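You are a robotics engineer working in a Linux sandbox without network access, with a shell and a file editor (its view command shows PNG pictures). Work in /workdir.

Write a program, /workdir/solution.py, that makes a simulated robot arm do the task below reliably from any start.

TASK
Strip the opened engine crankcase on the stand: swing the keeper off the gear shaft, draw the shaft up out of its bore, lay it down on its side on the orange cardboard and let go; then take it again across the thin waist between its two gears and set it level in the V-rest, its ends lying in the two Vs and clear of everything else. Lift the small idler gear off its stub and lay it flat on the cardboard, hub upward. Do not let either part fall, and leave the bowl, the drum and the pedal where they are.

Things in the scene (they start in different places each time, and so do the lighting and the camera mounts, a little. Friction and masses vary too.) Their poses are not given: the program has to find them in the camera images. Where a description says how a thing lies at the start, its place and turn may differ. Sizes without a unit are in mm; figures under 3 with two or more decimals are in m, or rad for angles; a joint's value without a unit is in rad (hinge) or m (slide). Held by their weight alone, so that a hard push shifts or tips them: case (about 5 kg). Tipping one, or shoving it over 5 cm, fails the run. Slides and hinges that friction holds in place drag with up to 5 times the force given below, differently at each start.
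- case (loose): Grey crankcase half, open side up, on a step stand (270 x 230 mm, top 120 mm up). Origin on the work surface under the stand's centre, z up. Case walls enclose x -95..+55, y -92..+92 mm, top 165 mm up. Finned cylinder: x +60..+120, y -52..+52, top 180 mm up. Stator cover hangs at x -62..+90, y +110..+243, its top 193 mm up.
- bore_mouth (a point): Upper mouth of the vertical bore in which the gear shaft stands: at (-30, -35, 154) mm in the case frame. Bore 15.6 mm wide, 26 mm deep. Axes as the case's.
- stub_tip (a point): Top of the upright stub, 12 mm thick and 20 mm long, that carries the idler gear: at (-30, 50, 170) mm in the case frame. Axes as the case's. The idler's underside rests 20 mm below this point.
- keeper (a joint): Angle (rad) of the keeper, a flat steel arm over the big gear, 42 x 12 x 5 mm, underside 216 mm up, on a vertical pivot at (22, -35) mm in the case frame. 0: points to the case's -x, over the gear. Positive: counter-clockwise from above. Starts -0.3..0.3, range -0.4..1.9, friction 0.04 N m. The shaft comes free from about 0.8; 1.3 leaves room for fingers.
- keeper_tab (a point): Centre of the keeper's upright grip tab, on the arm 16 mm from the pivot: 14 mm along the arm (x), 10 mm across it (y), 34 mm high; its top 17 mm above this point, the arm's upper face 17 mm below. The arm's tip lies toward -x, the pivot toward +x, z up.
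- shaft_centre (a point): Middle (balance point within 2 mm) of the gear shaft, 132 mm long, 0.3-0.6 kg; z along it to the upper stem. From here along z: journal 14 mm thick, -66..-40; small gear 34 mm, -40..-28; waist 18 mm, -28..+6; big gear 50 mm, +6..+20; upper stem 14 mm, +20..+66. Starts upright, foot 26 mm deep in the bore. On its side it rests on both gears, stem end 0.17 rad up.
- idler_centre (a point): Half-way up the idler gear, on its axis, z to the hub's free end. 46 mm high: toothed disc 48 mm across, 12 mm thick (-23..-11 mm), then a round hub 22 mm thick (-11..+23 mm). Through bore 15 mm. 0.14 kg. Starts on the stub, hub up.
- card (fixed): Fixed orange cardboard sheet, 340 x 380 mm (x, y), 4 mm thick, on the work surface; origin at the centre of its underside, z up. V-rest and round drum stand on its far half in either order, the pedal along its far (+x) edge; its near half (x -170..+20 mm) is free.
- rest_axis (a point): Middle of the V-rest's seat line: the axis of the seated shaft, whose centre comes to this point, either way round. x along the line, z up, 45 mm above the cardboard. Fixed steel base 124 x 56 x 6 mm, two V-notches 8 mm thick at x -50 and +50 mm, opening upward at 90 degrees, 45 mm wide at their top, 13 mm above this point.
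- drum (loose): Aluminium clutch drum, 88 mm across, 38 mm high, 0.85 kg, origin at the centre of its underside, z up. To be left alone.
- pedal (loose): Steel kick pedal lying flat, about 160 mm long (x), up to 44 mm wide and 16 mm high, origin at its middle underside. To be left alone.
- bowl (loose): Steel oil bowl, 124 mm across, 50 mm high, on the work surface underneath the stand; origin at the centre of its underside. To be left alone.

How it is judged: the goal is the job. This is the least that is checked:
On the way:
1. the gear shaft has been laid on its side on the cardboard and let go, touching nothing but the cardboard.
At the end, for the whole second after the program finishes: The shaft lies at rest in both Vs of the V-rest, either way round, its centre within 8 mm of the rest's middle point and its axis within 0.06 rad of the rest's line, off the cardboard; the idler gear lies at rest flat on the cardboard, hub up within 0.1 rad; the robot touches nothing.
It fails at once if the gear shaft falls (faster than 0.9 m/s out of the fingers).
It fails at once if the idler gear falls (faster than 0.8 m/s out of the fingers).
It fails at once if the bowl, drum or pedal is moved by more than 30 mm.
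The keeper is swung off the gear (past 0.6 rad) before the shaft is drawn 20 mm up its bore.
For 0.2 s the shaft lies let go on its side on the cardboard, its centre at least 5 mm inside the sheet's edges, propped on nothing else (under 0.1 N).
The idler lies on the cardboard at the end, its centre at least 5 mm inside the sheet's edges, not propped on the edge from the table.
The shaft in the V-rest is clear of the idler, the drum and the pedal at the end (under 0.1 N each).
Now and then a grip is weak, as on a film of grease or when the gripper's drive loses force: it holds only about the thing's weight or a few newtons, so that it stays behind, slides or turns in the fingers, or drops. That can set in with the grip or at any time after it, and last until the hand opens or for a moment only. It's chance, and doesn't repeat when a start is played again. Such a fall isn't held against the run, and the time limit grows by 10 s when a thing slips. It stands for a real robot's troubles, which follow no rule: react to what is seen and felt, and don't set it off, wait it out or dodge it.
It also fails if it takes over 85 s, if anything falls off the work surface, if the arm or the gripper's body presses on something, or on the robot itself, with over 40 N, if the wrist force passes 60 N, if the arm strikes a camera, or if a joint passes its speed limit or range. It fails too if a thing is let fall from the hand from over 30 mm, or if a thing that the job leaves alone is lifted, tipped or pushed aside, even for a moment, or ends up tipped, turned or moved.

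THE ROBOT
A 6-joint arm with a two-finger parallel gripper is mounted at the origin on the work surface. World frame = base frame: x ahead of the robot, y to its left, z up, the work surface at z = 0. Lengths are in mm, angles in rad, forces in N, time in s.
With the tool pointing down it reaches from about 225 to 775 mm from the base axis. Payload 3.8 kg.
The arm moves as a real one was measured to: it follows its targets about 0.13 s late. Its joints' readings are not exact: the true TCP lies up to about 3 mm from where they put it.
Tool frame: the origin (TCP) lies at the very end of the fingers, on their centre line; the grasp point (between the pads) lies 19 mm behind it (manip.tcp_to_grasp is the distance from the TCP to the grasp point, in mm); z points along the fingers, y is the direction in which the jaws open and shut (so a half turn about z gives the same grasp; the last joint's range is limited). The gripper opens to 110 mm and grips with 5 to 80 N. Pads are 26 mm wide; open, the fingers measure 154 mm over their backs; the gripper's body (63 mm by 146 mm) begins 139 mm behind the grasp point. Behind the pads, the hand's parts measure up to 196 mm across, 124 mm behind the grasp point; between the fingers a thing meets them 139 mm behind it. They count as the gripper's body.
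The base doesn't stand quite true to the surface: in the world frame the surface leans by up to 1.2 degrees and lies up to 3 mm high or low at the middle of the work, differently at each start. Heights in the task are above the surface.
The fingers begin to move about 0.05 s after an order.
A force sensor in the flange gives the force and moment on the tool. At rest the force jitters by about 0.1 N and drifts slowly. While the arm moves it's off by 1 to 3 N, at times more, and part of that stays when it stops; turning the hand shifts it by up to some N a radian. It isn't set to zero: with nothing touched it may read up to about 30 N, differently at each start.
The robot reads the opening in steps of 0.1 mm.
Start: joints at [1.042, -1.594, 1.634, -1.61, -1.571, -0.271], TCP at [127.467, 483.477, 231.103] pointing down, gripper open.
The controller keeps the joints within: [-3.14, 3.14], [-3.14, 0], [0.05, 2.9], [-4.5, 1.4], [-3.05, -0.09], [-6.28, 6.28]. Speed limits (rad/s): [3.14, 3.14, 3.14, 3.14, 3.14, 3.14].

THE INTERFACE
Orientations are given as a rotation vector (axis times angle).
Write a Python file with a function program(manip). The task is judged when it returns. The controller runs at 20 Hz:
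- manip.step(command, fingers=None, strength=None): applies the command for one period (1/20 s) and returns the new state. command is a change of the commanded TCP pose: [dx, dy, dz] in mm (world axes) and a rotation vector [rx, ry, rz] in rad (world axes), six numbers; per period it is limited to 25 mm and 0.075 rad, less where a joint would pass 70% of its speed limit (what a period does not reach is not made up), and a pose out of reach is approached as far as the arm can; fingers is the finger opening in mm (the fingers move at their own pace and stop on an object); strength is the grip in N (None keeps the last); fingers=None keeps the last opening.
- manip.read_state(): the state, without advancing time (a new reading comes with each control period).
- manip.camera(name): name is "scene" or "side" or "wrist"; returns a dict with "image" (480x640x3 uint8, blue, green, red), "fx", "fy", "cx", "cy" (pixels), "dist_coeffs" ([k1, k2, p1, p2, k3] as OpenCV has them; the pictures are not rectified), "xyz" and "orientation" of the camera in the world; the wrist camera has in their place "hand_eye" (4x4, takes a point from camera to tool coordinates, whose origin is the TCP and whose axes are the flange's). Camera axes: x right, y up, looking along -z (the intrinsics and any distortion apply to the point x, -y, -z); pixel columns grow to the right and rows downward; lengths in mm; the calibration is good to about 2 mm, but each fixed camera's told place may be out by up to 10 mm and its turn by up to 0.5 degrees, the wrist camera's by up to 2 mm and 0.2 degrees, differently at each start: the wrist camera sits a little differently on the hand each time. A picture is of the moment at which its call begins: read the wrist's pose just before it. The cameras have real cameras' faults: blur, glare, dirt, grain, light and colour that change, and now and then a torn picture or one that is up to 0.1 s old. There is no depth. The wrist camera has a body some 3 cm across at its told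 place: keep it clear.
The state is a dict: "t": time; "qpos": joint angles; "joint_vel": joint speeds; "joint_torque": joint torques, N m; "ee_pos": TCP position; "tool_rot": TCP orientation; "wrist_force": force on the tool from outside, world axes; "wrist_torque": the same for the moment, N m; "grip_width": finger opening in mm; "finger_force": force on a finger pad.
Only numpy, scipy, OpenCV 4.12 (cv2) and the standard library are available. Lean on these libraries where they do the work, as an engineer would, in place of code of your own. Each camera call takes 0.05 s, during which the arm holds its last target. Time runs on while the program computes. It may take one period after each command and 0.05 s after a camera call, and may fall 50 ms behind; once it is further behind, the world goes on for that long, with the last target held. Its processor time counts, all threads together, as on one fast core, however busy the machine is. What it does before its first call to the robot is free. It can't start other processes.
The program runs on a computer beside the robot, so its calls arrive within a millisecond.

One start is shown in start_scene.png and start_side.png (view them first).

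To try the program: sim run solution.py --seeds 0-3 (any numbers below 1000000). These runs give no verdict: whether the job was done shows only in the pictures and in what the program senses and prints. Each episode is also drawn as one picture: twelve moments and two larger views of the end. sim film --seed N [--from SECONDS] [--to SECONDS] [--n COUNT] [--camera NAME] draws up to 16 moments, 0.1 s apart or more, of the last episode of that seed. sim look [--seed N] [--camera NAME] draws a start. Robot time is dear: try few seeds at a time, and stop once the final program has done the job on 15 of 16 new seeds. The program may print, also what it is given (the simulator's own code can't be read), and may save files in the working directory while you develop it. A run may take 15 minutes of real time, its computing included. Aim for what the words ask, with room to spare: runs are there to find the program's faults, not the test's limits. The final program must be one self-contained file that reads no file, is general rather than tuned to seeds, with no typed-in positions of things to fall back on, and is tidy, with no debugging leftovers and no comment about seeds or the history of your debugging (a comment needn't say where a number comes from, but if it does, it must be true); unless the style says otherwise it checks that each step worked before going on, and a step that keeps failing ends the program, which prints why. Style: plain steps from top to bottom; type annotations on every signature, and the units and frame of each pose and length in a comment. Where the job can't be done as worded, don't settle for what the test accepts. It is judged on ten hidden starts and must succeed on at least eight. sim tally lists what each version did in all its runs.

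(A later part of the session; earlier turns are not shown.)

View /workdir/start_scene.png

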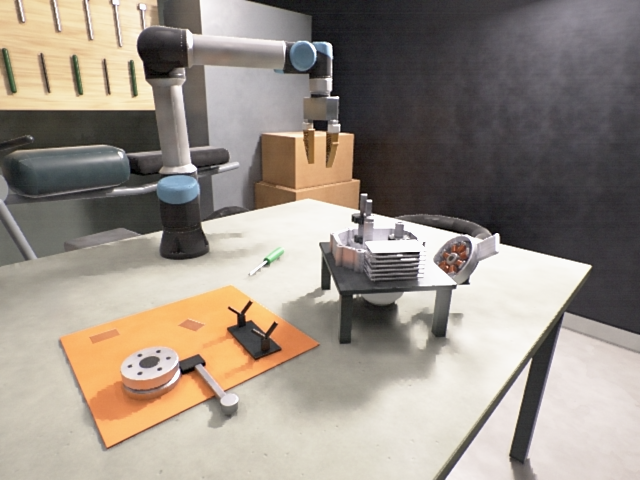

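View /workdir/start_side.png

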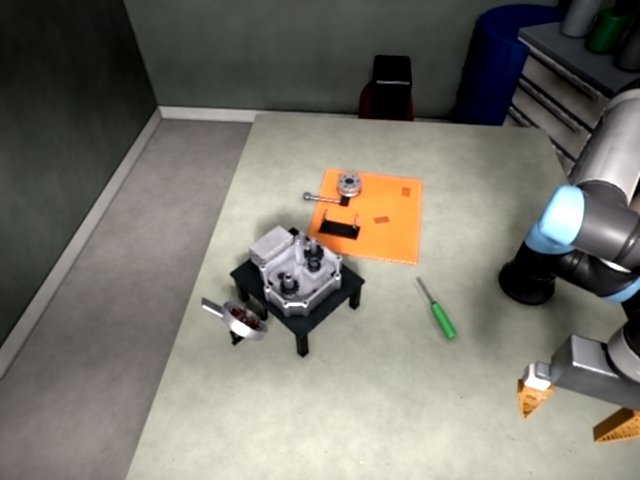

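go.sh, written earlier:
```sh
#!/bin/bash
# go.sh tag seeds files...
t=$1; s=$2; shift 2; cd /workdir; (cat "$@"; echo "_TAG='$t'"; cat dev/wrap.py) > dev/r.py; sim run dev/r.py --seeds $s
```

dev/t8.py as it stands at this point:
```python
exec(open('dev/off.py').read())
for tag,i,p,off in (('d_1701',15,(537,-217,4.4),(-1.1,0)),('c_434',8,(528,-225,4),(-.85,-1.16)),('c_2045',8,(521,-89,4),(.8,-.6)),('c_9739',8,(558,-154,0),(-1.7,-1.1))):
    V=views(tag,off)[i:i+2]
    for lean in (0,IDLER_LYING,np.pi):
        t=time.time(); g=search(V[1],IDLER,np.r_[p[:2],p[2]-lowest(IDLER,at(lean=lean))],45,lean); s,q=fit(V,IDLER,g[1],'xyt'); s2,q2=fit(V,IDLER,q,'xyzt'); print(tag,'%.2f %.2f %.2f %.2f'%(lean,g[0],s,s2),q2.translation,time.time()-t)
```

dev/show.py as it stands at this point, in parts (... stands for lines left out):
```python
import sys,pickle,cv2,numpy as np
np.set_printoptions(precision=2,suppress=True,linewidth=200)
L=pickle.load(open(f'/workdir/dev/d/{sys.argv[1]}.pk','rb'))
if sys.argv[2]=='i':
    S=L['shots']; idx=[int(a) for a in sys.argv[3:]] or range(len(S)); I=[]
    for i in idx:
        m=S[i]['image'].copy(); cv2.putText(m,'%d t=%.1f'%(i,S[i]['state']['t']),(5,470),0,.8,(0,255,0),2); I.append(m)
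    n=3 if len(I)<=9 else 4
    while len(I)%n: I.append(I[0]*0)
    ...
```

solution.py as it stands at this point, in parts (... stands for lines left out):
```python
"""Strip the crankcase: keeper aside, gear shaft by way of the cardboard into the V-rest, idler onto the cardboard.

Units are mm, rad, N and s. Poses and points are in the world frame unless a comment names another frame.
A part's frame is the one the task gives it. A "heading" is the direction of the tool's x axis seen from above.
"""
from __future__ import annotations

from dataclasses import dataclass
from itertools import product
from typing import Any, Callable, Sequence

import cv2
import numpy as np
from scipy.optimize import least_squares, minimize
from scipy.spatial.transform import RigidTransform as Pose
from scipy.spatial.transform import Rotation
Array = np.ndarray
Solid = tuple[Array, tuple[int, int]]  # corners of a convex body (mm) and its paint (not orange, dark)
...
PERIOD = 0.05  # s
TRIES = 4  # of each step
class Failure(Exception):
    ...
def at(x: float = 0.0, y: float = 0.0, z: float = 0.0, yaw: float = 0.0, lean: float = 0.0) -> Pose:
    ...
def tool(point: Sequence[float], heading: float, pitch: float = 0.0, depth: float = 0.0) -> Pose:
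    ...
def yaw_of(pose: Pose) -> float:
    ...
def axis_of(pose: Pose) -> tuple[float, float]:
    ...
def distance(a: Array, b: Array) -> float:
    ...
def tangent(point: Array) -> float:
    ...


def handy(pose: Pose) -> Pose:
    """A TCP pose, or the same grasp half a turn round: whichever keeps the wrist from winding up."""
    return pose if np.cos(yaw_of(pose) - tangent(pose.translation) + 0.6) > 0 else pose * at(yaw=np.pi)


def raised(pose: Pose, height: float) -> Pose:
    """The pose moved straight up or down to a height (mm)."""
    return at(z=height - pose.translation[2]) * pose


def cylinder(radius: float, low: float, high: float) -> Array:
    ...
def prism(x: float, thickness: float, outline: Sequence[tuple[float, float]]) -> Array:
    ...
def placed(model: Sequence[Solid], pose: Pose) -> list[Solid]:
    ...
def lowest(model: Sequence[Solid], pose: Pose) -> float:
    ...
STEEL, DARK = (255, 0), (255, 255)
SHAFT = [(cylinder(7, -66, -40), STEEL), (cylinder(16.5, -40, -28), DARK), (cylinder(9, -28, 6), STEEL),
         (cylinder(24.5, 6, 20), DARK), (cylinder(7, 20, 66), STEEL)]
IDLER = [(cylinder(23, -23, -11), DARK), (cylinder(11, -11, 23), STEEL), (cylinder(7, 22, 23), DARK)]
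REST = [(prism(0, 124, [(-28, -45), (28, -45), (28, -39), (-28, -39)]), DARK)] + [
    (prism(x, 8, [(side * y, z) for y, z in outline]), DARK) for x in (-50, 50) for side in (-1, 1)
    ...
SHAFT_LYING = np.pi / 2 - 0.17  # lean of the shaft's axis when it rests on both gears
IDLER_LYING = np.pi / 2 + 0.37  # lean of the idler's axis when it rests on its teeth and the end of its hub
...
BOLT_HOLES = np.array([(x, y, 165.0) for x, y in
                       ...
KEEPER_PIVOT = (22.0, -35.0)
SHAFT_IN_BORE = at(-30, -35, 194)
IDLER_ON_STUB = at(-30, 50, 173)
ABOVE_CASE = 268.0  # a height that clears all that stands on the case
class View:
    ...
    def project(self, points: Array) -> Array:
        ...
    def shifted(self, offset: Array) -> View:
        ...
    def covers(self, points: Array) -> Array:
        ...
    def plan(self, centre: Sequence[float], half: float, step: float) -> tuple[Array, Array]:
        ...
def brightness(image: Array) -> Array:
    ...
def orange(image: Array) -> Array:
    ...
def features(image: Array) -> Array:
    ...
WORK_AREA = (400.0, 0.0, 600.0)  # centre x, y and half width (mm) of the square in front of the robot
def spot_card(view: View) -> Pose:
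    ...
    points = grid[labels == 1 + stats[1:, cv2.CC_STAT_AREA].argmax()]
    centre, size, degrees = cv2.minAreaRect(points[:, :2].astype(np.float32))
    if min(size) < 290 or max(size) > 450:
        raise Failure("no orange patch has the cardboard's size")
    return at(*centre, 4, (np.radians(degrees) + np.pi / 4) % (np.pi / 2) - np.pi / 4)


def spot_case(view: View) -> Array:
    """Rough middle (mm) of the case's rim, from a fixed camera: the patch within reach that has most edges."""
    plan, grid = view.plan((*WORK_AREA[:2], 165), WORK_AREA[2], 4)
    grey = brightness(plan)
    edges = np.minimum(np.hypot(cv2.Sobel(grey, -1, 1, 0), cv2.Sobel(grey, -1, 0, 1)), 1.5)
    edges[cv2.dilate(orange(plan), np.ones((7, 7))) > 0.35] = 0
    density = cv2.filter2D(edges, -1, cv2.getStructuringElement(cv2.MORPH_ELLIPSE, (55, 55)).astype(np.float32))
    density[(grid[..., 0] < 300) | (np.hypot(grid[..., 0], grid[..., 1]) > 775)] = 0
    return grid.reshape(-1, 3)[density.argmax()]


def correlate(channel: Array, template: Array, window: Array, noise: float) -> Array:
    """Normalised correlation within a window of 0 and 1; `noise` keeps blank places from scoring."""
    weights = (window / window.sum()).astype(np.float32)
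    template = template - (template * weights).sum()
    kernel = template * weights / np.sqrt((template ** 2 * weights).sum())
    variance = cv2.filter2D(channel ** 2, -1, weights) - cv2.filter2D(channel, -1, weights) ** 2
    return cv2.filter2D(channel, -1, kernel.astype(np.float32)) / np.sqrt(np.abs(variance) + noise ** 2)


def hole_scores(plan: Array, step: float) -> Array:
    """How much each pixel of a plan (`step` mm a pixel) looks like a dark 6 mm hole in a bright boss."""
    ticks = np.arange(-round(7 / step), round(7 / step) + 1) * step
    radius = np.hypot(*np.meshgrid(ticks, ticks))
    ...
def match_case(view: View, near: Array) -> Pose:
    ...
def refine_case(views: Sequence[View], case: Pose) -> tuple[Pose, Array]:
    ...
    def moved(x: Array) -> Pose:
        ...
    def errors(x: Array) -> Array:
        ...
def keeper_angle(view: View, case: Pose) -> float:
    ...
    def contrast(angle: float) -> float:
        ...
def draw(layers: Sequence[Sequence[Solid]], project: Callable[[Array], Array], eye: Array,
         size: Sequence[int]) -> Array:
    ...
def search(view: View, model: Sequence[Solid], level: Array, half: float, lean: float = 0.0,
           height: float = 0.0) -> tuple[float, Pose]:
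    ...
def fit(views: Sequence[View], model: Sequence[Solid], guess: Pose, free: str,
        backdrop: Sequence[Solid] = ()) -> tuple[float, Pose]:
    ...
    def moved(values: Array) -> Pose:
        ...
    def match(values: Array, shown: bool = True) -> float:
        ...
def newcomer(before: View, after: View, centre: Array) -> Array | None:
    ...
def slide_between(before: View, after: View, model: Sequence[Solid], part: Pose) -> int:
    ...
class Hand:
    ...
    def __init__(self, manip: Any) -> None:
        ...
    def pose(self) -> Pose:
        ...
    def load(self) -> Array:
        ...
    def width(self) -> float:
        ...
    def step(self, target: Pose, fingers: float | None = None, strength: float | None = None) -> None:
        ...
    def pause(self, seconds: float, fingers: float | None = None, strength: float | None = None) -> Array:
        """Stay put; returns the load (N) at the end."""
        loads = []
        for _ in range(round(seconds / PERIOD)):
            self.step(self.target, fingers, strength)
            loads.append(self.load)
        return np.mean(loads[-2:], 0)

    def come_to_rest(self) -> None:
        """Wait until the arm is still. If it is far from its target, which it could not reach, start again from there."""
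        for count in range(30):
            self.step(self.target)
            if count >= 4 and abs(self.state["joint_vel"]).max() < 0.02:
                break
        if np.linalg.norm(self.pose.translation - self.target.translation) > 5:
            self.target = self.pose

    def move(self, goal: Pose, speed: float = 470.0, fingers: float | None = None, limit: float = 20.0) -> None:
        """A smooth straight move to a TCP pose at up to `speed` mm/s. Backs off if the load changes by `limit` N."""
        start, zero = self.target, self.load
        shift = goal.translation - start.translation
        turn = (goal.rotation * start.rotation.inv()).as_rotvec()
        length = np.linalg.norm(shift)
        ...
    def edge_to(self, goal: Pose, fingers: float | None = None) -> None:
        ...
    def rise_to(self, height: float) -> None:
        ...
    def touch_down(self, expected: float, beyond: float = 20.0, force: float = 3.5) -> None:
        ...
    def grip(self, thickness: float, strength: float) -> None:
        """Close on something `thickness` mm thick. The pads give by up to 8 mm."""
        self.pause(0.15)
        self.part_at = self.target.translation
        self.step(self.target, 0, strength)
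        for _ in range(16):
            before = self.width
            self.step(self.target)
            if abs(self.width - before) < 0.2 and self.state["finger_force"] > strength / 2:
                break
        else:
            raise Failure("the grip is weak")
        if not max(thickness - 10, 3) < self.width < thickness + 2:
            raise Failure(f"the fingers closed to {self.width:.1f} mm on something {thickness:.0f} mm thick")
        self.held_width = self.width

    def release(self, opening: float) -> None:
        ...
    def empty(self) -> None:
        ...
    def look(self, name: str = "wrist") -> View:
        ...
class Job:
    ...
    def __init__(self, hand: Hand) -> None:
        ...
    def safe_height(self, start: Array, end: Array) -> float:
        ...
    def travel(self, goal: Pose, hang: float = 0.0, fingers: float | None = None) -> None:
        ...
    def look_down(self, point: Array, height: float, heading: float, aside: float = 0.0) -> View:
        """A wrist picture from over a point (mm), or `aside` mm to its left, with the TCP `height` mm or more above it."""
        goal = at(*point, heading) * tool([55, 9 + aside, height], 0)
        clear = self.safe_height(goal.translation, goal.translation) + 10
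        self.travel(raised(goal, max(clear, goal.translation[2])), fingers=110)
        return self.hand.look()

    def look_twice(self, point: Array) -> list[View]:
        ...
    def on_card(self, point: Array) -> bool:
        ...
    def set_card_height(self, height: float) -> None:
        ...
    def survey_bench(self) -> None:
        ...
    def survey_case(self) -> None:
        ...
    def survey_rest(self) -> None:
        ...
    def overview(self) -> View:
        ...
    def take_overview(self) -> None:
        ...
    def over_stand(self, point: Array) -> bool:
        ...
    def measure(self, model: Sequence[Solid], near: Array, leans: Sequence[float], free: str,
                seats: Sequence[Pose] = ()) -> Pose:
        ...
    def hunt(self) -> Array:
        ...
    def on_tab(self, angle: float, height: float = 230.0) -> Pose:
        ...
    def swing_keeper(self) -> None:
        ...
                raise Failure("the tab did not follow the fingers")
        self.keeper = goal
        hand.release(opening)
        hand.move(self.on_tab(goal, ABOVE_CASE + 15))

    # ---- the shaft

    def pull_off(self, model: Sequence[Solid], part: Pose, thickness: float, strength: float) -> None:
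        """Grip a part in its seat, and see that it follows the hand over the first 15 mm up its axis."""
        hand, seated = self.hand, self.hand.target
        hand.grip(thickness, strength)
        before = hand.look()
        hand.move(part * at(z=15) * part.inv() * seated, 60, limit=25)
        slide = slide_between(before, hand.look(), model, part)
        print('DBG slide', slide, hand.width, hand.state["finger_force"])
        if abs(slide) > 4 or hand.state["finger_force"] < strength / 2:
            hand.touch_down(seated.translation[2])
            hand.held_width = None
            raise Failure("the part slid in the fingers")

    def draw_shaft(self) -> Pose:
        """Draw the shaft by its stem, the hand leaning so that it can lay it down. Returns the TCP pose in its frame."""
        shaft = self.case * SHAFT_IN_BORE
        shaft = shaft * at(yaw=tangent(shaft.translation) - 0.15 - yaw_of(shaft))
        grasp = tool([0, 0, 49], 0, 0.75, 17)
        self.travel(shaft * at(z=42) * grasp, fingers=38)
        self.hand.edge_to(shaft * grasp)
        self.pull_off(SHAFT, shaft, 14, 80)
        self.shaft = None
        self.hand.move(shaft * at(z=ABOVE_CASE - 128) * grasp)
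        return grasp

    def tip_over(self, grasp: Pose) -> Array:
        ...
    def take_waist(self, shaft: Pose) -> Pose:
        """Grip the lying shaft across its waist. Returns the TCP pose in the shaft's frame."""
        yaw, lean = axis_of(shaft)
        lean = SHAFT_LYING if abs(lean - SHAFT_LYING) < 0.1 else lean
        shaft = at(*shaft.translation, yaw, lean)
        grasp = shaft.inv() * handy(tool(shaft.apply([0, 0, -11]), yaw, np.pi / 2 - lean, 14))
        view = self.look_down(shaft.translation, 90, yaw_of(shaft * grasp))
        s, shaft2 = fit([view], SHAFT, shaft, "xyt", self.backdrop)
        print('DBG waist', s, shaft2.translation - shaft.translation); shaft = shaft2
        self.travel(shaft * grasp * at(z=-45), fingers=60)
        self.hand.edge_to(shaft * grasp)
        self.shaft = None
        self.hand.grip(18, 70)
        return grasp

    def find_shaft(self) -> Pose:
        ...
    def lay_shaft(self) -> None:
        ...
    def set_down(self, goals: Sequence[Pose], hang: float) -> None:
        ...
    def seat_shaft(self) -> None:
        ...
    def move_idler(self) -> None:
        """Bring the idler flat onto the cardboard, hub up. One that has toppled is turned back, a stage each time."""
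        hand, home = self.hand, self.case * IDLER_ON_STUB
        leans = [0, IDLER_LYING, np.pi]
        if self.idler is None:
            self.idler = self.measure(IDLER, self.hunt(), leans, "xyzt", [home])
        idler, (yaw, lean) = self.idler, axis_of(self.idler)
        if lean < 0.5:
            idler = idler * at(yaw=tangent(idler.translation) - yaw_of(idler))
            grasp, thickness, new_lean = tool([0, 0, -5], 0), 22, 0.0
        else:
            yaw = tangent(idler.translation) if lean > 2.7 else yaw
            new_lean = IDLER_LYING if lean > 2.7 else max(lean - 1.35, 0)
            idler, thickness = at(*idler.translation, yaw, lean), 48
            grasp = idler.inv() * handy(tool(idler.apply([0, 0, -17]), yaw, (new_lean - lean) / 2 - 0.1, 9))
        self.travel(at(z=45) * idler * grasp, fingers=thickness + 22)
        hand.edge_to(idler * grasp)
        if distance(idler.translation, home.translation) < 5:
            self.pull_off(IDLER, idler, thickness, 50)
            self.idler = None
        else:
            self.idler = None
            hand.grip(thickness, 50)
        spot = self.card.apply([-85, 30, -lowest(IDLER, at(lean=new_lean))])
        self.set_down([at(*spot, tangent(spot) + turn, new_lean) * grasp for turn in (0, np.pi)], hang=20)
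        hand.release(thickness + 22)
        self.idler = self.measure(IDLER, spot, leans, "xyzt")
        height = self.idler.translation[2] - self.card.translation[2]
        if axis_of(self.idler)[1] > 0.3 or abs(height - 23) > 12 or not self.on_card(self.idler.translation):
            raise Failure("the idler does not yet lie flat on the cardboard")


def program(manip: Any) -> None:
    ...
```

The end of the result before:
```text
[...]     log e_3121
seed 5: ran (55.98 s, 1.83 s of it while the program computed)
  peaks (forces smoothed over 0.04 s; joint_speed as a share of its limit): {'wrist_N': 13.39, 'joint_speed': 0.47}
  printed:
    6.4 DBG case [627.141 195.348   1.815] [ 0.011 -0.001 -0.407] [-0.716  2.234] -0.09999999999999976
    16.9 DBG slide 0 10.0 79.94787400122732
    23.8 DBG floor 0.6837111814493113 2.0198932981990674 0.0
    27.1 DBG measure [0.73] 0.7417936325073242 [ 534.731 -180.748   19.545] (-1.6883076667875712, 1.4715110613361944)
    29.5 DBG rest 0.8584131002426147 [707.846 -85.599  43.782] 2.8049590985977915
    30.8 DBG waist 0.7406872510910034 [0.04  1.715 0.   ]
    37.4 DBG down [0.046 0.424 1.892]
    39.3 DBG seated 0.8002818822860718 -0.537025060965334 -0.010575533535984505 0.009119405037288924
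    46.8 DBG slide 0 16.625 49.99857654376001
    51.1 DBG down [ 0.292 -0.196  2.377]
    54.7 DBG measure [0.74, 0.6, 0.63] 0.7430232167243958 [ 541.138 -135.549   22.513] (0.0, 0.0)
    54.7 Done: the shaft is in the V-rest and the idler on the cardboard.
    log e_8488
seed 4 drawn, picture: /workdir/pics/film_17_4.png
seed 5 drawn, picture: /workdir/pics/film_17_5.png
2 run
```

```bash
cd /workdir; echo "_FAULTS=[(2,2.95,'drop')]" > dev/f.py; dev/go.sh f 8 solution.py dev/f.py;  echo "_FAULTS=[(4,3.3,'drop')]" > dev/f.py; dev/go.sh g 9 solution.py dev/f.py
```

```text
seed 8: ran (57.04 s, 1.69 s of it while the program computed)
  peaks (forces smoothed over 0.04 s; joint_speed as a share of its limit): {'wrist_N': 17.81, 'joint_speed': 0.66}
  printed:
    6.2 DBG case [582.274 388.766  -0.571] [ 0.002  0.002 -0.085] [-0.47   0.736] 0.10000000000000042
    16.7 DBG slide -4 6.75 79.97221619356424
    18.2 INJECT drop [519.091 135.597 367.362]
    23.7 DBG floor 5.818965170392943 2.218207005291742 0.0
    27.1 DBG measure [0.77] 0.776909351348877 [ 468.389 -221.514   25.867] (-1.6114087135418838, 1.4258192107608392)
    29.5 DBG rest 0.8527467250823975 [ 632.926 -100.59    45.606] 2.90396637421753
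    30.7 DBG waist 0.7842962741851807 [0.71  1.582 0.   ]
    37.0 DBG down [-3.288 -0.009  7.543]
    39.7 DBG seated 0.8291711807250977 -0.6450714352044997 -0.49935671305295415 0.002414594566059497
    47.2 DBG slide 0 16.5 49.99734257624539
    52.2 DBG down [-2.358 -1.152 -0.118]
    55.7 DBG measure [0.76, 0.6, 0.61] 0.7576575875282288 [ 470.614 -179.374   28.181] (0.0, 0.0)
    55.7 Done: the shaft is in the V-rest and the idler on the cardboard.
    log f_2471
seed 8 drawn, picture: /workdir/pics/film_18_8.png
1 run
seed 9: ran (62.88 s, 1.77 s of it while the program computed)
  peaks (forces smoothed over 0.04 s; joint_speed as a share of its limit): {'wrist_N': 15.51, 'joint_speed': 0.49}
  printed:
    6.1 DBG case [589.243 297.951  -2.531] [-0.005  0.007 -0.152] [-1.907  0.712] 0.26000000000000056
    16.1 DBG slide 0 10.0 79.97962846420705
    22.8 DBG floor 6.797552368498231 3.8096159861748715 0.0
    26.1 DBG measure [0.74] 0.7400951981544495 [ 427.416 -143.044   28.11 ] (-1.4931153600700986, 1.4174760699534794)
    28.6 DBG rest 0.884672999382019 [561.702 -26.734  47.363] 2.8995392141244
    29.9 DBG waist 0.7369273900985718 [0.346 1.597 0.   ]
    36.7 DBG down [0.016 0.483 1.704]
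    38.5 DBG seated 0.7527823448181152 -0.13300275529775263 -0.46082359447466104 0.00268132716049384
    46.3 DBG slide 0 18.5 20.464087200572614
    48.3 INJECT drop [568.521 352.709 162.77 ]
    48.8 moving the idler: the part slid in the fingers
    53.4 DBG slide 0 16.375 49.99989378829639
    58.0 DBG down [ 0.399 -0.181  0.907]
    61.6 DBG measure [0.75, 0.63, 0.63] 0.7549567222595215 [426.876 -98.582  29.   ] (0.0, 0.0)
    61.6 Done: the shaft is in the V-rest and the idler on the cardboard.
    log g_3003
seed 9 drawn, picture: /workdir/pics/film_19_9.png
1 run
```

```bash
cd /workdir; cat > dev/drift.py <<'E'
exec(open('dev/off.py').read())
L=pickle.load(open(f'dev/d/{sys.argv[1]}.pk','rb')); S=L['steps']
p=S[0][0]['ee_pos'].copy(); R=Rotation.from_rotvec(S[0][0]['tool_rot']); last=np.zeros(3)
for s,c,f,st in S:
    p=p+c[:3]; R=Rotation.from_rotvec(c[3:])*R
    if np.linalg.norm(c[:3])>24.9 or np.linalg.norm(c[3:])>.0749 or abs(s['joint_vel']).max()>1.9: print('  big %.2f'%s['t'],np.linalg.norm(c[:3]).round(1),np.linalg.norm(c[3:]).round(3),s['joint_vel'],s['qpos'])
    if abs(s['joint_vel']).max()<.01 and not c.any() and np.linalg.norm(s['ee_pos']-p-last)>.7: last=s['ee_pos']-p; print('%.2f'%s['t'],last,(Rotation.from_rotvec(s['tool_rot'])*R.inv()).as_rotvec())
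E
python3 dev/drift.py f_2471; python3 dev/show.py f_2471 14.9 19 2; python3 dev/show.py g_3003 44.7 49 2; python3 dev/show.py f_2471 i 0 1 2 3 4 5 10 11 12
```

View /workdir/m.png

```text
  big 2.52 6.9 0.014 [-0.167  1.068 -2.018  0.953 -0.003 -0.606] [ 0.483 -0.874  0.371 -1.067 -1.571 -1.744]
  big 2.57 4.3 0.009 [-0.123  1.042 -2.015  0.965  0.002 -0.451] [ 0.476 -0.821  0.268 -1.018 -1.571 -1.77 ]
5.92 [-3.09  -0.635 -1.356] [-0.002  0.    -0.004]
12.31 [-2.258 -1.442 -1.321] [-0.002 -0.003 -0.006]
12.41 [-3.018 -0.76  -1.396] [-0.001 -0.002 -0.005]
16.51 [-3.122 -0.525 -2.145] [ 0.002 -0.003 -0.002]
21.16 [-2.707 -1.142 -0.251] [-0.002 -0.006 -0.002]
23.21 [-3.243 -0.717 -1.551] [-0.001  0.002 -0.005]
23.61 [-2.981 -0.79  -0.842] [-0.     0.001 -0.005]
36.88 [-3.3   -0.01  -2.126] [-0.     0.001 -0.004]
37.83 [-2.611  0.523 -0.874] [ 0.    -0.001 -0.004]
38.13 [-3.068 -0.512 -1.309] [-0.002  0.001 -0.004]
52.16 [-2.373 -1.152 -0.3  ] [-0.002 -0.004 -0.004]
52.46 [-3.045 -0.681 -1.231] [-0.001 -0.002 -0.004]
14.96 [551.5 344.7 238. ] F [0.4 0.5 1.1] T [0.03 0.   0.02] w 38.0 ff 0.0
15.06 [551.5 344.7 233. ] F [0.2 0.4 0.8] T [ 0.03  0.01 -0.01] w 38.0 ff 0.0
15.16 [551.5 344.7 229.9] F [0.7 0.5 1.2] T [ 0.05  0.01 -0.01] w 38.0 ff 0.0
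15.26 [551.5 344.7 228.8] F [0.9 0.6 1.4] T [ 0.03 -0.01 -0.  ] w 38.0 ff 0.0
15.36 [551.5 344.7 228.6] F [0.5 0.6 1.2] T [ 0.02 -0.03  0.  ] w 28.9 ff 0.0
15.46 [552.  345.  228.6] F [ 7.2  3.1 -2.4] T [ 1.64 -1.86  1.57] w 10.1 ff 79.7
15.56 [552.1 345.  228.6] F [ 7.2  3.5 -1.8] T [ 1.55 -1.86  1.58] w 10.1 ff 79.7
15.66 [552.  344.9 228.7] F [3.8 2.  0.9] T [ 0.47 -1.12  0.85] w 8.8 ff 46.8
15.76 [551.9 344.8 228.8] F [4.  2.  0.5] T [ 0.52 -1.13  0.87] w 9.1 ff 43.1
16.01 [551.8 344.8 228.9] F [ 4.   1.7 -1.3] T [ 0.79 -0.95  0.83] w 9.1 ff 43.1
16.11 [551.7 344.8 230.6] F [ 3.5  1.5 -1.9] T [ 0.85 -0.81  0.76] w 9.0 ff 43.1
16.21 [551.6 344.9 234.5] F [ 3.3  0.9 -5.2] T [ 1.53 -0.45  0.7 ] w 6.8 ff 80.0
16.31 [551.5 344.9 239.2] F [ 2.   0.8 -4.8] T [ 1.28 -0.17  0.44] w 6.8 ff 80.0
16.41 [551.5 344.8 242.1] F [ 2.2  1.1 -4.8] T [ 1.25 -0.12  0.42] w 6.8 ff 80.0
16.51 [551.5 344.8 242.8] F [ 2.4  1.5 -4.8] T [ 1.37 -0.19  0.48] w 6.8 ff 80.0
-- (16.7083, 'DBG slide -4 6.75 79.97221619356424')
16.76 [551.5 344.8 243. ] F [ 3.3  1.6 -5.5] T [ 1.52 -0.34  0.61] w 6.8 ff 80.0
16.86 [551.4 344.8 245.6] F [ 3.5  1.2 -7.7] T [ 1.83 -0.37  0.68] w 6.8 ff 80.0
16.96 [551.4 344.8 257.7] F [ 2.8  2.3 -6. ] T [1.56 0.05 0.4 ] w 6.8 ff 79.9
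17.06 [551.5 344.9 279.4] F [ 1.4  1.2 -4. ] T [ 1.25  0.54 -0.02] w 6.8 ff 80.0
17.16 [551.8 345.  306.4] F [ 1.3  2.1 -3.7] T [1.09 0.48 0.01] w 6.8 ff 80.0
17.26 [552.  345.1 333.1] F [ 0.4  1.1 -2.8] T [ 0.92  0.42 -0.  ] w 6.8 ff 80.0
17.36 [552.  345.  354.2] F [ 0.9  1.2 -2.4] T [ 0.76  0.35 -0.01] w 6.8 ff 80.0
17.46 [551.8 344.4 364.8] F [-0.   1.1 -2.4] T [0.99 0.35 0.08] w 6.8 ff 80.0
17.56 [550.8 339.4 367. ] F [ 0.2  2.1 -4.1] T [1.35 0.4  0.12] w 6.8 ff 80.0
17.66 [548.8 326.3 367.4] F [ 1.   2.7 -2.9] T [1.39 0.42 0.13] w 6.8 ff 80.0
17.76 [545.5 304.8 367.6] F [ 0.6  3.6 -4.1] T [1.37 0.36 0.1 ] w 6.8 ff 80.0
17.86 [541.  275.8 367.7] F [-0.   3.8 -5.7] T [1.38 0.29 0.06] w 6.8 ff 80.0
17.96 [535.6 240.8 367.7] F [ 1.2  0.5 -3.6] T [1.35 0.21 0.05] w 6.8 ff 80.0
18.06 [529.4 201.  367.6] F [ 1.5  1.8 -4.5] T [1.32 0.11 0.02] w 6.8 ff 80.0
18.16 [522.6 157.9 367.5] F [ 2.   0.3 -4.8] T [1.32 0.02 0.01] w 6.8 ff 80.0
18.26 [515.5 112.9 367.3] F [ 0.8  0.8 -4.6] T [ 1.29 -0.09  0.  ] w 6.8 ff 80.0
18.36 [508.2  67.3 367. ] F [-0.8  1.4 -3.5] T [ 1.27 -0.2  -0.03] w 12.2 ff 6.1
18.46 [500.9  22.4 366.6] F [-1.3 -1.2 -4.7] T [ 1.27 -0.32 -0.01] w 12.8 ff 3.6
18.56 [493.9 -20.4 366.3] F [ 0.6 -0.5 -3.2] T [ 1.19 -0.46 -0.02] w 7.1 ff 80.2
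18.66 [487.4 -59.7 366. ] F [ 1.5 -0.3 -5.5] T [ 1.14 -0.57 -0.01] w 6.6 ff 80.0
18.76 [481.6 -94.3 365.8] F [ 0.6 -1.6 -5.2] T [ 1.14 -0.63 -0.  ] w 6.6 ff 80.0
18.86 [ 476.8 -122.8  365.6] F [-0.1 -1.4 -4.5] T [ 1.07 -0.71 -0.01] w 6.6 ff 80.0
18.96 [ 473.1 -143.9  365.4] F [-0.8  0.2 -4.3] T [ 1.04 -0.76 -0.  ] w 6.6 ff 80.0
44.73 [568.4 352.7 169.3] F [0. 0. 0.] T [0. 0. 0.] w 44.0 ff 0.0
44.83 [568.4 352.6 166.6] F [0.3 0.6 0.6] T [ 0.02 -0.   -0.03] w 44.0 ff 0.0
44.93 [568.4 352.6 165.6] F [0.4 0.5 1.4] T [ 0.01 -0.02 -0.01] w 44.0 ff 0.0
45.03 [568.4 352.7 165.4] F [0.1 0.7 1.5] T [ 0.03 -0.   -0.01] w 34.9 ff 0.0
45.13 [568.4 352.7 165.3] F [0.2 0.6 1.2] T [ 0.01 -0.   -0.01] w 18.4 ff 50.0
45.23 [568.4 352.7 165.4] F [-0.1  0.7  1.2] T [ 0.01  0.01 -0.02] w 18.4 ff 50.0
45.33 [568.4 352.7 165.4] F [0.1 0.7 1.2] T [ 0.02 -0.02 -0.  ] w 18.4 ff 21.3
45.58 [568.4 352.6 165.4] F [-0.   0.7  0.9] T [ 0.04 -0.03 -0.02] w 18.5 ff 20.5
45.68 [568.3 352.6 166.1] F [-0.4  0.2 -0.3] T [ 0.02 -0.01  0.  ] w 18.5 ff 20.5
45.78 [568.3 352.6 169.3] F [ 0.2  0.5 -0.1] T [ 0.01 -0.02 -0.  ] w 18.5 ff 20.5
45.88 [568.4 352.7 174.2] F [-0.2  0.4 -0.6] T [-0.01  0.   -0.02] w 18.5 ff 20.5
45.98 [568.6 352.7 178.3] F [ 0.5 -0.2 -0.2] T [ 0.01 -0.01 -0.02] w 18.5 ff 20.5
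46.08 [568.5 352.7 179.9] F [ 0.   0.2 -0.7] T [0.   0.01 0.01] w 18.5 ff 20.5
46.18 [568.5 352.7 180.2] F [ 0.3  0.4 -0.4] T [-0.01 -0.01 -0.  ] w 18.5 ff 20.5
-- (46.3333, 'DBG slide 0 18.5 20.464087200572614')
46.43 [568.5 352.7 180.2] F [ 0.1  0.7 -0.5] T [-0.   -0.   -0.02] w 18.5 ff 20.5
46.53 [568.5 352.7 180.2] F [ 0.2  0.6 -0.6] T [-0.01 -0.01 -0.01] w 18.5 ff 20.5
46.63 [568.5 352.7 180.2] F [ 0.2  0.7 -0.3] T [ 0.01  0.01 -0.02] w 18.5 ff 20.5
46.73 [568.6 352.7 178.9] F [ 0.4  0.6 -0.3] T [-0.01 -0.   -0.02] w 18.5 ff 20.5
46.83 [568.5 352.7 176.1] F [-0.4  0.8 -0.9] T [-0.03  0.01  0.02] w 18.5 ff 20.5
46.93 [568.5 352.7 173. ] F [-0.2  0.3 -0.4] T [ 0.01 -0.   -0.  ] w 18.5 ff 20.5
47.03 [568.4 352.7 170.5] F [-0.1  0.8 -0.8] T [ 0.01 -0.01 -0.01] w 18.5 ff 20.5
47.13 [568.5 352.7 168.8] F [0.8 0.6 0.4] T [ 0.01 -0.   -0.03] w 18.5 ff 20.5
47.23 [568.5 352.7 167.3] F [0.2 0.4 0.2] T [ 0.02 -0.01 -0.01] w 18.5 ff 20.5
47.33 [568.5 352.7 165.7] F [ 0.1  0.6 -0.3] T [ 0.01 -0.01 -0.01] w 18.5 ff 20.5
47.43 [568.6 352.7 164.5] F [ 0.  -0.   2.9] T [-0.07  0.13 -0.02] w 18.5 ff 20.5
47.53 [568.5 352.7 164.6] F [ 0.2  0.5 -0.1] T [ 0.02  0.01 -0.01] w 18.5 ff 20.5
47.63 [568.5 352.7 164.8] F [-0.2  0.5  0.2] T [ 0.03 -0.   -0.01] w 18.5 ff 20.5
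47.73 [568.6 352.7 164.3] F [-0.6  0.4  2.8] T [-0.08  0.19 -0.01] w 18.5 ff 20.5
47.83 [568.6 352.7 163.3] F [-0.2  0.6  2.8] T [-0.05  0.06  0.  ] w 18.6 ff 20.5
47.93 [568.5 352.7 163.4] F [ 0.1  0.3 -0.5] T [0.   0.01 0.  ] w 18.6 ff 20.5
48.03 [568.5 352.7 163.7] F [ 0.1  0.2 -0.1] T [ 0.02 -0.02 -0.01] w 18.6 ff 20.5
48.13 [568.5 352.7 163.1] F [0.3 1.1 3. ] T [ 0.02  0.07 -0.04] w 18.6 ff 20.5
48.23 [568.6 352.8 162.7] F [0.2 0.4 1.5] T [ 0.01 -0.03 -0.02] w 18.6 ff 20.5
48.33 [568.5 352.7 162.9] F [ 0.3  0.4 -0.4] T [ 0.03 -0.01  0.01] w 18.6 ff 20.5
48.43 [568.6 352.7 162.9] F [-0.1  0.3  1.5] T [ 0.01 -0.   -0.01] w 23.9 ff 0.0
48.53 [568.6 352.7 161.9] F [-0.1  0.6  1.4] T [-0.  0.  0.] w 24.5 ff 0.0
48.63 [568.8 352.8 161.1] F [-2.7 -0.5 12.5] T [-0.4   0.93 -0.01] w 16.9 ff 50.0
48.73 [568.7 352.8 161.4] F [-0.8  0.3  3.7] T [-0.05  0.11 -0.  ] w 16.9 ff 50.0
-- (48.7833, 'moving the idler: the part slid in the fingers')
48.83 [568.7 352.8 161.4] F [0.1 0.4 2.4] T [ 0.04 -0.1   0.  ] w 16.9 ff 50.0
48.93 [568.7 352.8 161.4] F [0.  0.4 2.4] T [ 0.06 -0.14 -0.01] w 16.9 ff 50.0
```

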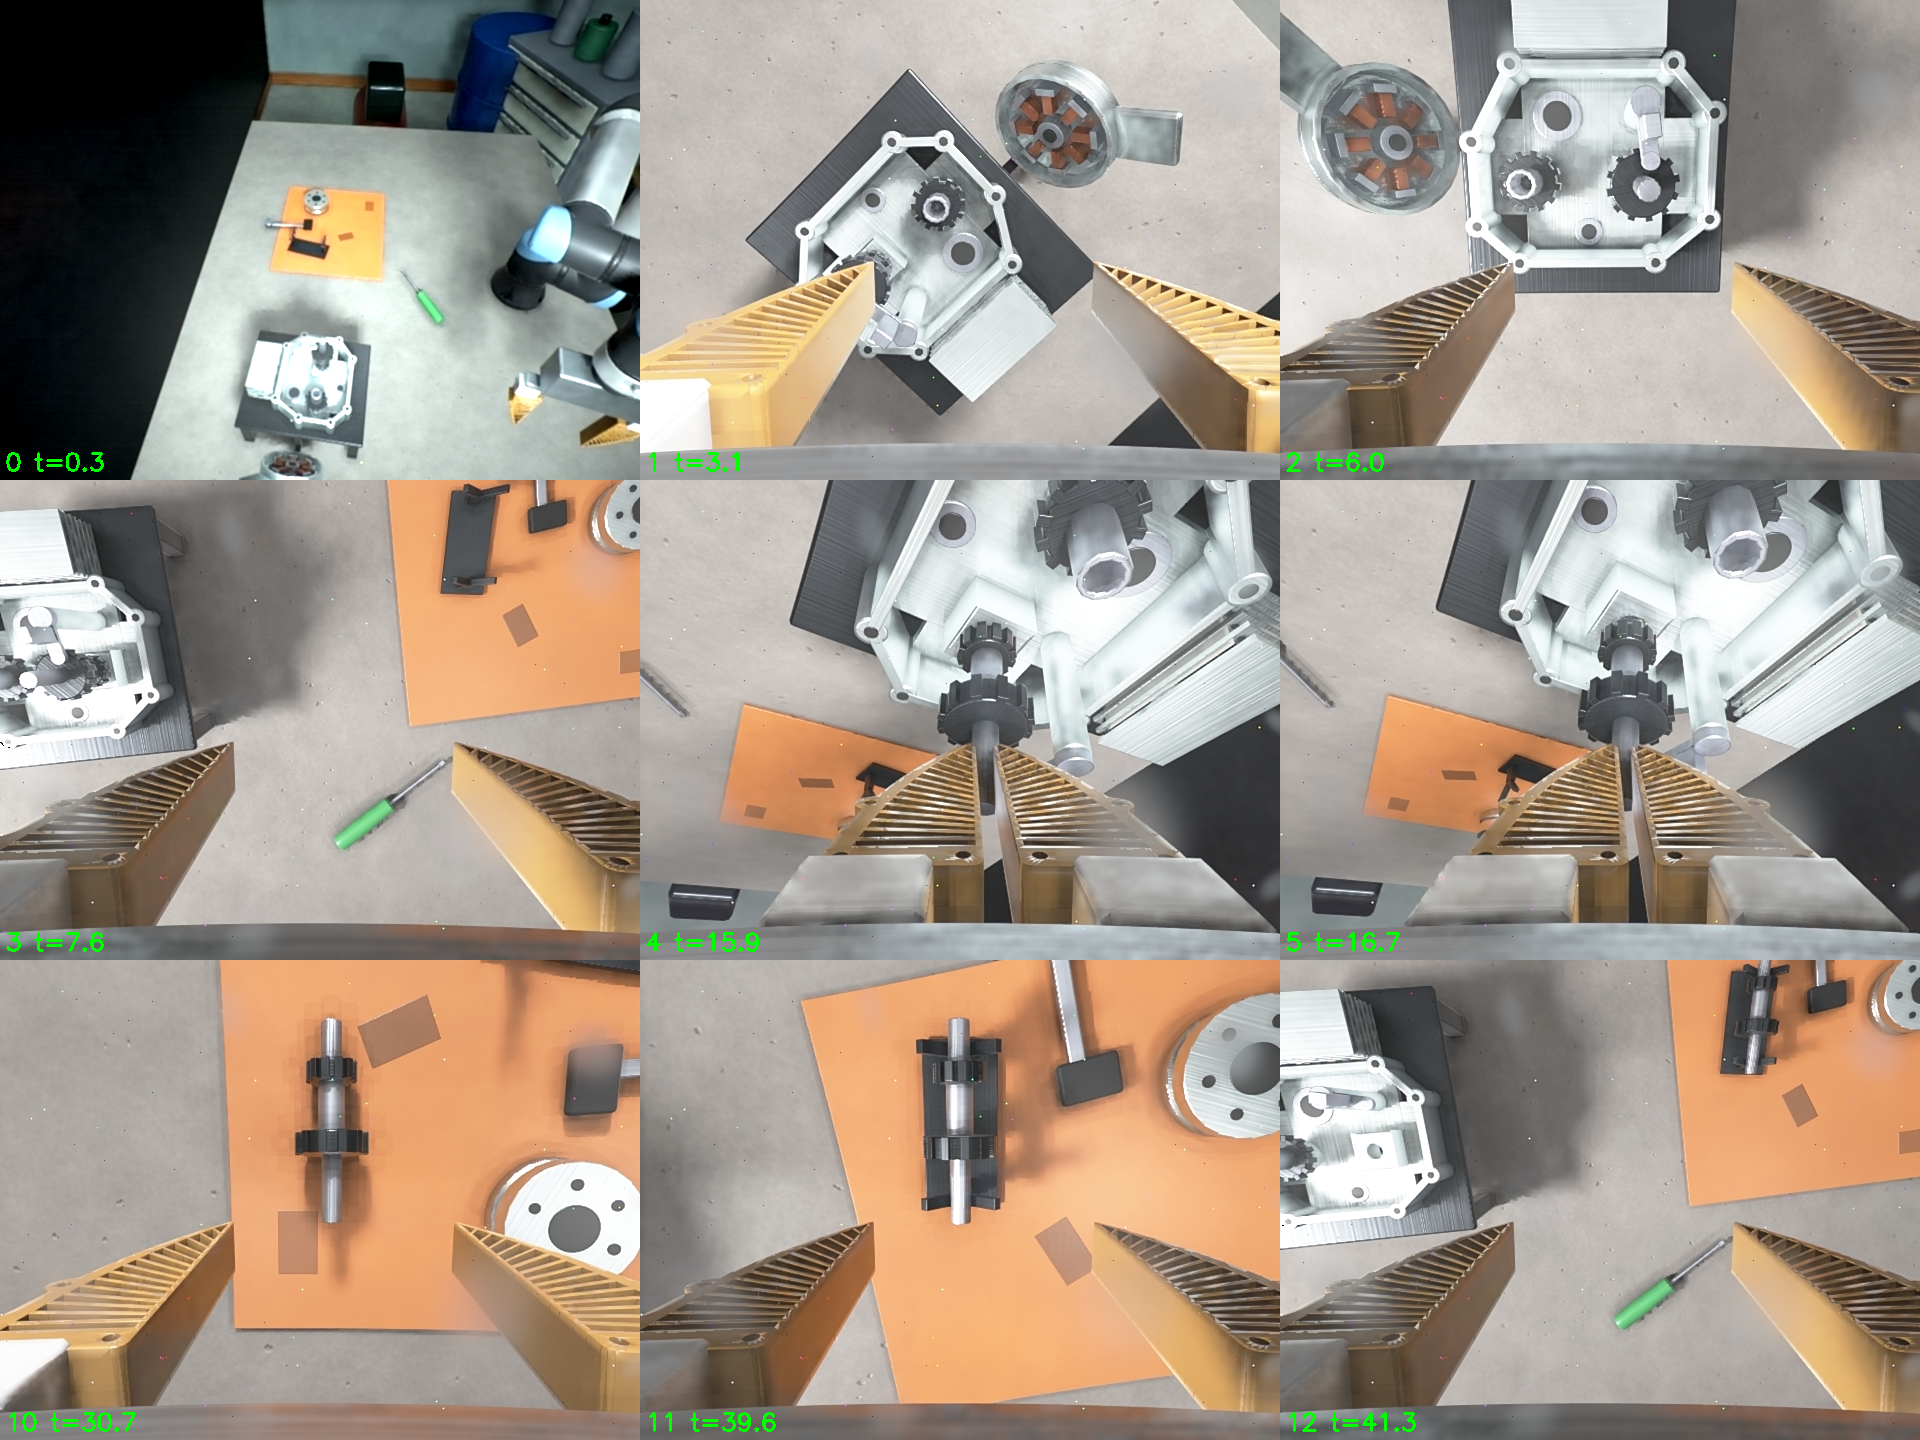

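```bash
cd /workdir; cat > dev/t9.py <<'E'
exec(open('dev/off.py').read())
import glob,os
def spot2(view,w):
    plan, grid = view.plan((*WORK_AREA[:2], 145), WORK_AREA[2], 4)
    grey = brightness(plan)
    edges = np.minimum(np.hypot(cv2.Sobel(grey, -1, 1, 0), cv2.Sobel(grey, -1, 0, 1)), 1.5)
    edges[cv2.dilate(orange(plan), np.ones((7, 7))) > 0.35] = 0
    radius = np.hypot(*np.meshgrid(*[np.arange(-160, 161, 4)] * 2))
    def mean(image,window): return cv2.filter2D(image,-1,(window/window.sum()).astype(np.float32))
    dark=(grey<np.percentile(grey[(grid[...,0]>200)&(grid[...,0]<750)],50)-0.7).astype(np.float32)
    a=mean(edges,radius<110)
    b=mean(dark,(radius>100)&(radius<150))-w*mean(dark,radius<90)
    density=a*np.maximum(b,0)
    density[(grid[..., 0] < 300) | (np.hypot(grid[..., 0], grid[..., 1]) > 775)] = 0
    return grid.reshape(-1, 3)[density.argmax()]
for f in sorted(glob.glob('dev/d/[c-z]_*.pk')):
    tag=os.path.basename(f)[:-3]; L=pickle.load(open(f,'rb')); m=[m for _,m in L['marks'] if 'DBG case' in m][0]
    x,y=map(float,m.split('[')[1].split()[:2]); v=views(tag)[0]
    print(tag,x,y,spot_case(v)[:2]-[x,y],[(spot2(v,w)[:2]-[x,y]).round() for w in (0,.5,1)])
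E
python3 dev/t9.py
```

```text
c_2045 625.306 291.221 [-33.306  36.779] [array([-29.,  49.]), array([-13.,   9.]), array([-13.,   5.])]
c_434 514.957 249.233 [-34.957  18.767] [array([-3.,  7.]), array([-3.,  7.]), array([-3.,  7.])]
c_6358 582.764 270.838 [-38.764  25.162] [array([-15.,  13.]), array([-15.,   9.]), array([-15.,   9.])]
c_9739 568.558 307.448 [-20.558  20.552] [array([3., 9.]), array([7., 9.]), array([7., 9.])]
d_1701 651.871 127.097 [-31.871  24.903] [array([0., 9.]), array([-4.,  9.]), array([0., 5.])]
e_3121 636.594 167.582 [-16.594  16.418] [array([-13.,   4.]), array([-9.,  4.]), array([-5.,  8.])]
e_8488 627.141 195.348 [-63.141  96.652] [array([-11.,  41.]), array([-11.,  21.]), array([-7., 17.])]
f_2471 582.274 388.766 [-26.274  95.234] [array([-10.,  31.]), array([-14.,  23.]), array([-14.,  23.])]
g_3003 589.243 297.951 [-29.243  26.049] [array([-13.,  50.]), array([-17.,  22.]), array([-13.,  22.])]
```

```bash
cd /workdir; python3 - <<'E'
exec(open('dev/ed.py').read())
s=open('solution.py').read()
s=cut(s,"def spot_case(","def correlate(",'''def spot_case(view: View) -> Array:
    """Rough middle (mm) of the case, from a fixed camera: a bright patch full of edges, ringed by the dark stand."""
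    plan, grid = view.plan((*WORK_AREA[:2], 145), WORK_AREA[2], 4)
    in_reach = (grid[..., 0] > 225) & (np.hypot(grid[..., 0], grid[..., 1]) < 775)
    radius = np.hypot(*np.meshgrid(*[np.arange(-160, 161, 4)] * 2))

    def ring_mean(image: Array, inner: float, outer: float) -> Array:
        ring = (radius >= inner) & (radius < outer)
        return cv2.filter2D(image.astype(np.float32), -1, ring / ring.sum())

    grey = brightness(plan)
    edges = np.minimum(np.hypot(cv2.Sobel(grey, -1, 1, 0), cv2.Sobel(grey, -1, 0, 1)), 1.5)
    edges[cv2.dilate(orange(plan), np.ones((7, 7))) > 0.35] = 0
    dark = grey < np.median(grey[in_reach]) - 0.7
    scores = in_reach * ring_mean(edges, 0, 110) * (ring_mean(dark, 100, 150) - ring_mean(dark, 0, 90))
    return grid.reshape(-1, 3)[scores.argmax()]


''')
s=sub(s,'''def raised(''','''def within_reach(pose: Pose) -> Pose:
    """A downward TCP pose, drawn toward the base if the elbow would be nearly straight there."""
    x, y, z = pose.translation
    shrink = min(1.0, (110 + np.sqrt(775 ** 2 - (z + 180) ** 2)) / np.hypot(x, y))
    return Pose.from_components([x * shrink, y * shrink, z], pose.rotation)


def raised(''')
s=sub(s,"self.travel(raised(goal, max(clear, goal.translation[2])), fingers=110)","self.travel(within_reach(raised(goal, max(clear, goal.translation[2]))), fingers=110)")
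s=cut(s,"    def come_to_rest","    def move(",'''    def come_to_rest(self) -> None:
        """Wait until the arm is still. The controller does not make up a move that it cut short, so allow for that."""
        for count in range(30):
            self.step(self.target)
            if count >= 4 and abs(self.state["joint_vel"]).max() < 0.02:
                break
        if np.linalg.norm(self.pose.translation - self.target.translation) > (1.2 if self.held_width is None else 5):
            self.target = self.pose

''')
s=sub(s,'self.state["finger_force"] > strength / 2:','self.state["finger_force"] > 0.8 * strength:')
s=cut(s,"    def pull_off","    def draw_shaft",'''    def pick(self, model: Sequence[Solid], part: Pose, thickness: float, strength: float) -> None:
        """Grip a part, and see that it follows the hand over the first 15 mm. If not, put it back."""
        hand, start = self.hand, self.hand.target
        hand.grip(thickness, strength)
        before = hand.look()
        hand.move(at(*self.case.rotation.apply([0, 0, 15])) * start, 60, limit=25)
        slide = slide_between(before, hand.look(), model, part)
        print('DBG slide', slide, hand.width, hand.state["finger_force"])
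        if abs(slide) > 4 or hand.state["finger_force"] < 0.8 * strength:
            hand.held_width = None
            with suppress(Failure):
                hand.touch_down(start.translation[2], beyond=0)
            raise Failure("the grip is weak or the part slid in it")

''')
s=sub(s,"from dataclasses","from contextlib import suppress\nfrom dataclasses")
s=sub(s,"self.pull_off(SHAFT, shaft, 14, 80)","self.pick(SHAFT, shaft, 14, 80)")
s=sub(s,'''        self.shaft = None
        self.hand.grip(18, 70)
''','''        self.pick(SHAFT, shaft, 18, 70)
        self.shaft = None
''')
s=cut(s,"        if distance(idler.translation, home.translation) < 5:","        spot = self.card.apply([-85, 30",'''        self.pick(IDLER, idler, thickness, 50)
        self.idler = None
''')
open('solution.py','w').write(s)
w=open('dev/wrap.py').read()
w=sub(w,"(6 if t","(12 if t")
open('dev/wrap.py','w').write(w)
E
echo "_FAULTS=[(2,2.95,'drop')]" > dev/f.py; dev/go.sh f 8 solution.py dev/f.py;  echo "_FAULTS=[(4,3.3,'drop')]" > dev/f.py; dev/go.sh g 10 solution.py dev/f.py
```

```text
seed 8: ran (70.58 s, 2.08 s of it while the program computed)
  peaks (forces smoothed over 0.04 s; joint_speed as a share of its limit): {'wrist_N': 18.68, 'joint_speed': 0.66}
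  printed:
    6.0 DBG case [583.346 388.639  -1.003] [-0.003  0.005 -0.086] [-1.008 -0.934] 0.12000000000000044
    16.6 DBG slide 0 10.0 79.99122157227248
    18.1 INJECT drop [523.49  137.219 368.498]
    18.6 laying the shaft on the cardboard: the part slipped out of the fingers
    21.7 DBG newcomer 0.14604534 [ 411.726 -266.238   24.621]
    25.1 DBG measure [0.72] 0.7321101427078247 [ 422.373 -292.946   21.152] (2.2318667460717148, 1.4556159855677986)
    27.5 DBG waist 0.7371965646743774 [0.102 2.476 0.   ]
    31.1 DBG slide 0 14.0 69.97583555057645
    36.7 DBG down [-0.001 -0.037 -6.614]
    40.0 DBG measure [0.78] 0.7798093557357788 [ 472.767 -207.55    25.684] (-1.6014538571199362, 1.421674961232063)
    42.4 DBG rest 0.8551115989685059 [632.609 -98.784  45.865] 2.905198016324683
    43.6 DBG waist 0.7812161445617676 [-0.028  1.333  0.   ]
    47.2 DBG slide 0 14.0 70.01833571284806
    51.4 DBG down [0.024 0.724 1.386]
    53.2 DBG seated 0.826736330986023 -0.3037584716138326 -0.4218216048727754 0.00015355733247217487
    60.7 DBG slide 0 18.5 49.98552277153067
    65.8 DBG down [ 0.35  -0.266  1.123]
    69.3 DBG measure [0.75, 0.44, 0.6] 0.7545551061630249 [ 473.999 -174.777   27.857] (0.0, 0.0)
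    69.3 Done: the shaft is in the V-rest and the idler on the cardboard.
    log f_2471
seed 8 drawn, picture: /workdir/pics/film_20_8.png
1 run
seed 10: ran (16.37 s, 0.32 s of it while the program computed)
  peaks (forces smoothed over 0.04 s; joint_speed as a share of its limit): {'wrist_N': 1.96, 'joint_speed': 0.47}
  printed:
    5.6 finding the case: the hand met something on its way
    8.5 finding the case: the hand met something on its way
    12.1 finding the case: the hand met something on its way
    15.1 finding the case: the hand met something on its way
    15.1 Stopped: finding the case failed 4 times.
    log g_3493
seed 10 drawn, picture: /workdir/pics/film_21_10.png
1 run
```

```bash
cd /workdir; cat > dev/t10.py <<'E'
exec(open('dev/off.py').read())
import glob,os
for f in sorted(glob.glob('dev/d/[c-z]_*.pk')):
    L=pickle.load(open(f,'rb')); S=[s for s,*_ in L['steps'] if s['finger_force']==0]
    R=Rotation.from_rotvec([s['tool_rot'] for s in S]).as_matrix(); F=np.array([s['wrist_force'] for s in S])
    A=np.concatenate([R,np.tile(np.eye(3),(len(S),1,1))],2).reshape(-1,6); x=np.linalg.lstsq(A,F.ravel(),rcond=1e-3)[0]
    print(f,'F0',F[0],'tool',x[:3],'world',x[3:],'res',(A@x-F.ravel()).std().round(2), np.abs(A@x-F.ravel()).max().round(1))
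E
python3 dev/t10.py; python3 dev/show.py g_3493 0 5.7 5
```

```text
dev/d/c_2045.pk F0 [ 0.818 -6.455 -2.653] tool [ 2.389 -3.102 -3.258] world [-1.35  -3.133 -5.945] res 0.81 3.3
dev/d/c_434.pk F0 [  3.573   6.451 -10.762] tool [-5.593  0.42  -0.005] world [  2.382   1.078 -10.878] res 0.8 4.3
dev/d/c_6358.pk F0 [3.176 0.144 0.933] tool [-1.053 -0.501 -0.942] world [ 2.403 -0.924 -0.69 ] res 0.78 3.6
dev/d/c_9739.pk F0 [-0.28  -2.164 -9.41 ] tool [ 0.358 -1.417 -0.703] world [ -1.552  -1.773 -10.068] res 0.8 3.0
dev/d/d_1701.pk F0 [-3.298  8.712  0.98 ] tool [-3.199 -0.4    1.08 ] world [-4.655  5.863  2.134] res 0.75 3.1
dev/d/e_3121.pk F0 [-8.097 -0.864 -2.411] tool [ 2.104  1.709 -1.771] world [-5.386  0.947 -4.107] res 0.78 3.0
dev/d/e_8488.pk F0 [ 1.072 -7.541 -1.426] tool [-1.797  1.277 -4.928] world [ 2.278 -9.909 -6.39 ] res 0.75 2.8
dev/d/f_2471.pk F0 [-0.17   0.023  5.568] tool [ 4.146  1.457 -1.864] world [2.504 3.896 3.701] res 0.77 3.4
dev/d/g_3003.pk F0 [-3.503 -2.208 -4.591] tool [ 0.087 -2.205 -0.79 ] world [-5.612 -1.842 -5.751] res 0.74 3.1
dev/d/g_3493.pk F0 [ 2.438 11.419  6.599] tool [ 0.097  1.645 -3.226] world [ 3.718 10.883  3.225] res 0.63 2.6
0.05 [127.5 483.5 231.1] F [0. 0. 0.] T [0. 0. 0.] w 110.5 ff 0.0
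0.77 [127.5 483.5 231.1] F [ 0.1  0.  -0.5] T [ 0.01  0.   -0.02] w 110.5 ff 0.0
1.02 [127.5 483.5 250.4] F [ 0.7 -0.2 -0.6] T [ 0.01  0.   -0.  ] w 110.5 ff 0.0
1.27 [131.3 481.2 268. ] F [-1.1  0.7 -0.7] T [ 0.09  0.17 -0.01] w 110.0 ff 0.0
1.52 [166.4 459.6 273.3] F [-0.1  0.3 -0. ] T [ 0.1   0.17 -0.01] w 110.0 ff 0.0
1.77 [234.2 418.  282.7] F [-2.   0.8  0.3] T [ 0.02  0.1  -0.02] w 110.0 ff 0.0
2.02 [322.5 363.5 294.9] F [-1.3  1.1 -1.9] T [-0.02  0.06 -0.05] w 110.0 ff 0.0
2.27 [419.2 303.5 308.4] F [ 0.8 -0.8 -0.8] T [-0.04  0.04 -0.06] w 110.0 ff 0.0
2.52 [512.1 245.5 321.4] F [-0.4 -1.3  1.6] T [-0.09 -0.01 -0.06] w 110.0 ff 0.0
2.77 [589.  197.2 331.9] F [ 0.5 -0.7 -0.9] T [-0.15 -0.06 -0.07] w 110.0 ff 0.0
3.02 [637.5 166.5 338.2] F [ 1.4 -1.1  0.1] T [-0.19 -0.09 -0.07] w 110.0 ff 0.0
3.27 [649.6 158.8 339.8] F [ 0.1 -1.   0.3] T [-0.11  0.07 -0.07] w 110.0 ff 0.0
3.67 [649.8 158.8 339.9] F [ 0.  -1.2  0.6] T [-0.08  0.07 -0.08] w 110.0 ff 0.0
3.92 [646.9 160.3 338.6] F [ 0.2 -1.3  0.1] T [-0.08  0.07 -0.07] w 110.0 ff 0.0
4.17 [640.  164.1 335.5] F [-0.2 -0.2  0.8] T [-0.05  0.04 -0.05] w 110.0 ff 0.0
4.42 [630.1 169.5 331.1] F [ 0.1 -1.   0. ] T [-0.01 -0.01 -0.  ] w 110.0 ff 0.0
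4.67 [618.1 175.9 325.8] F [-0.6 -0.8 -0.3] T [ 0.03 -0.07  0.11] w 110.0 ff 0.0
4.92 [605.2 183.  320. ] F [0.1 1.3 0.8] T [ 0.02 -0.13  0.21] w 110.0 ff 0.0
5.17 [592.3 190.  314.2] F [-0.3  1.  -0.2] T [ 0.01 -0.22  0.37] w 110.0 ff 0.0
5.42 [580.4 196.4 308.9] F [ 2.4  1.3 -1.6] T [-0.03 -0.25  0.48] w 110.0 ff 0.0
-- (5.6167, 'finding the case: the hand met something on its way')
5.67 [572.9 200.5 305.7] F [ 0.9  2.3 -0.7] T [ 0.01 -0.13  0.59] w 110.0 ff 0.0
```

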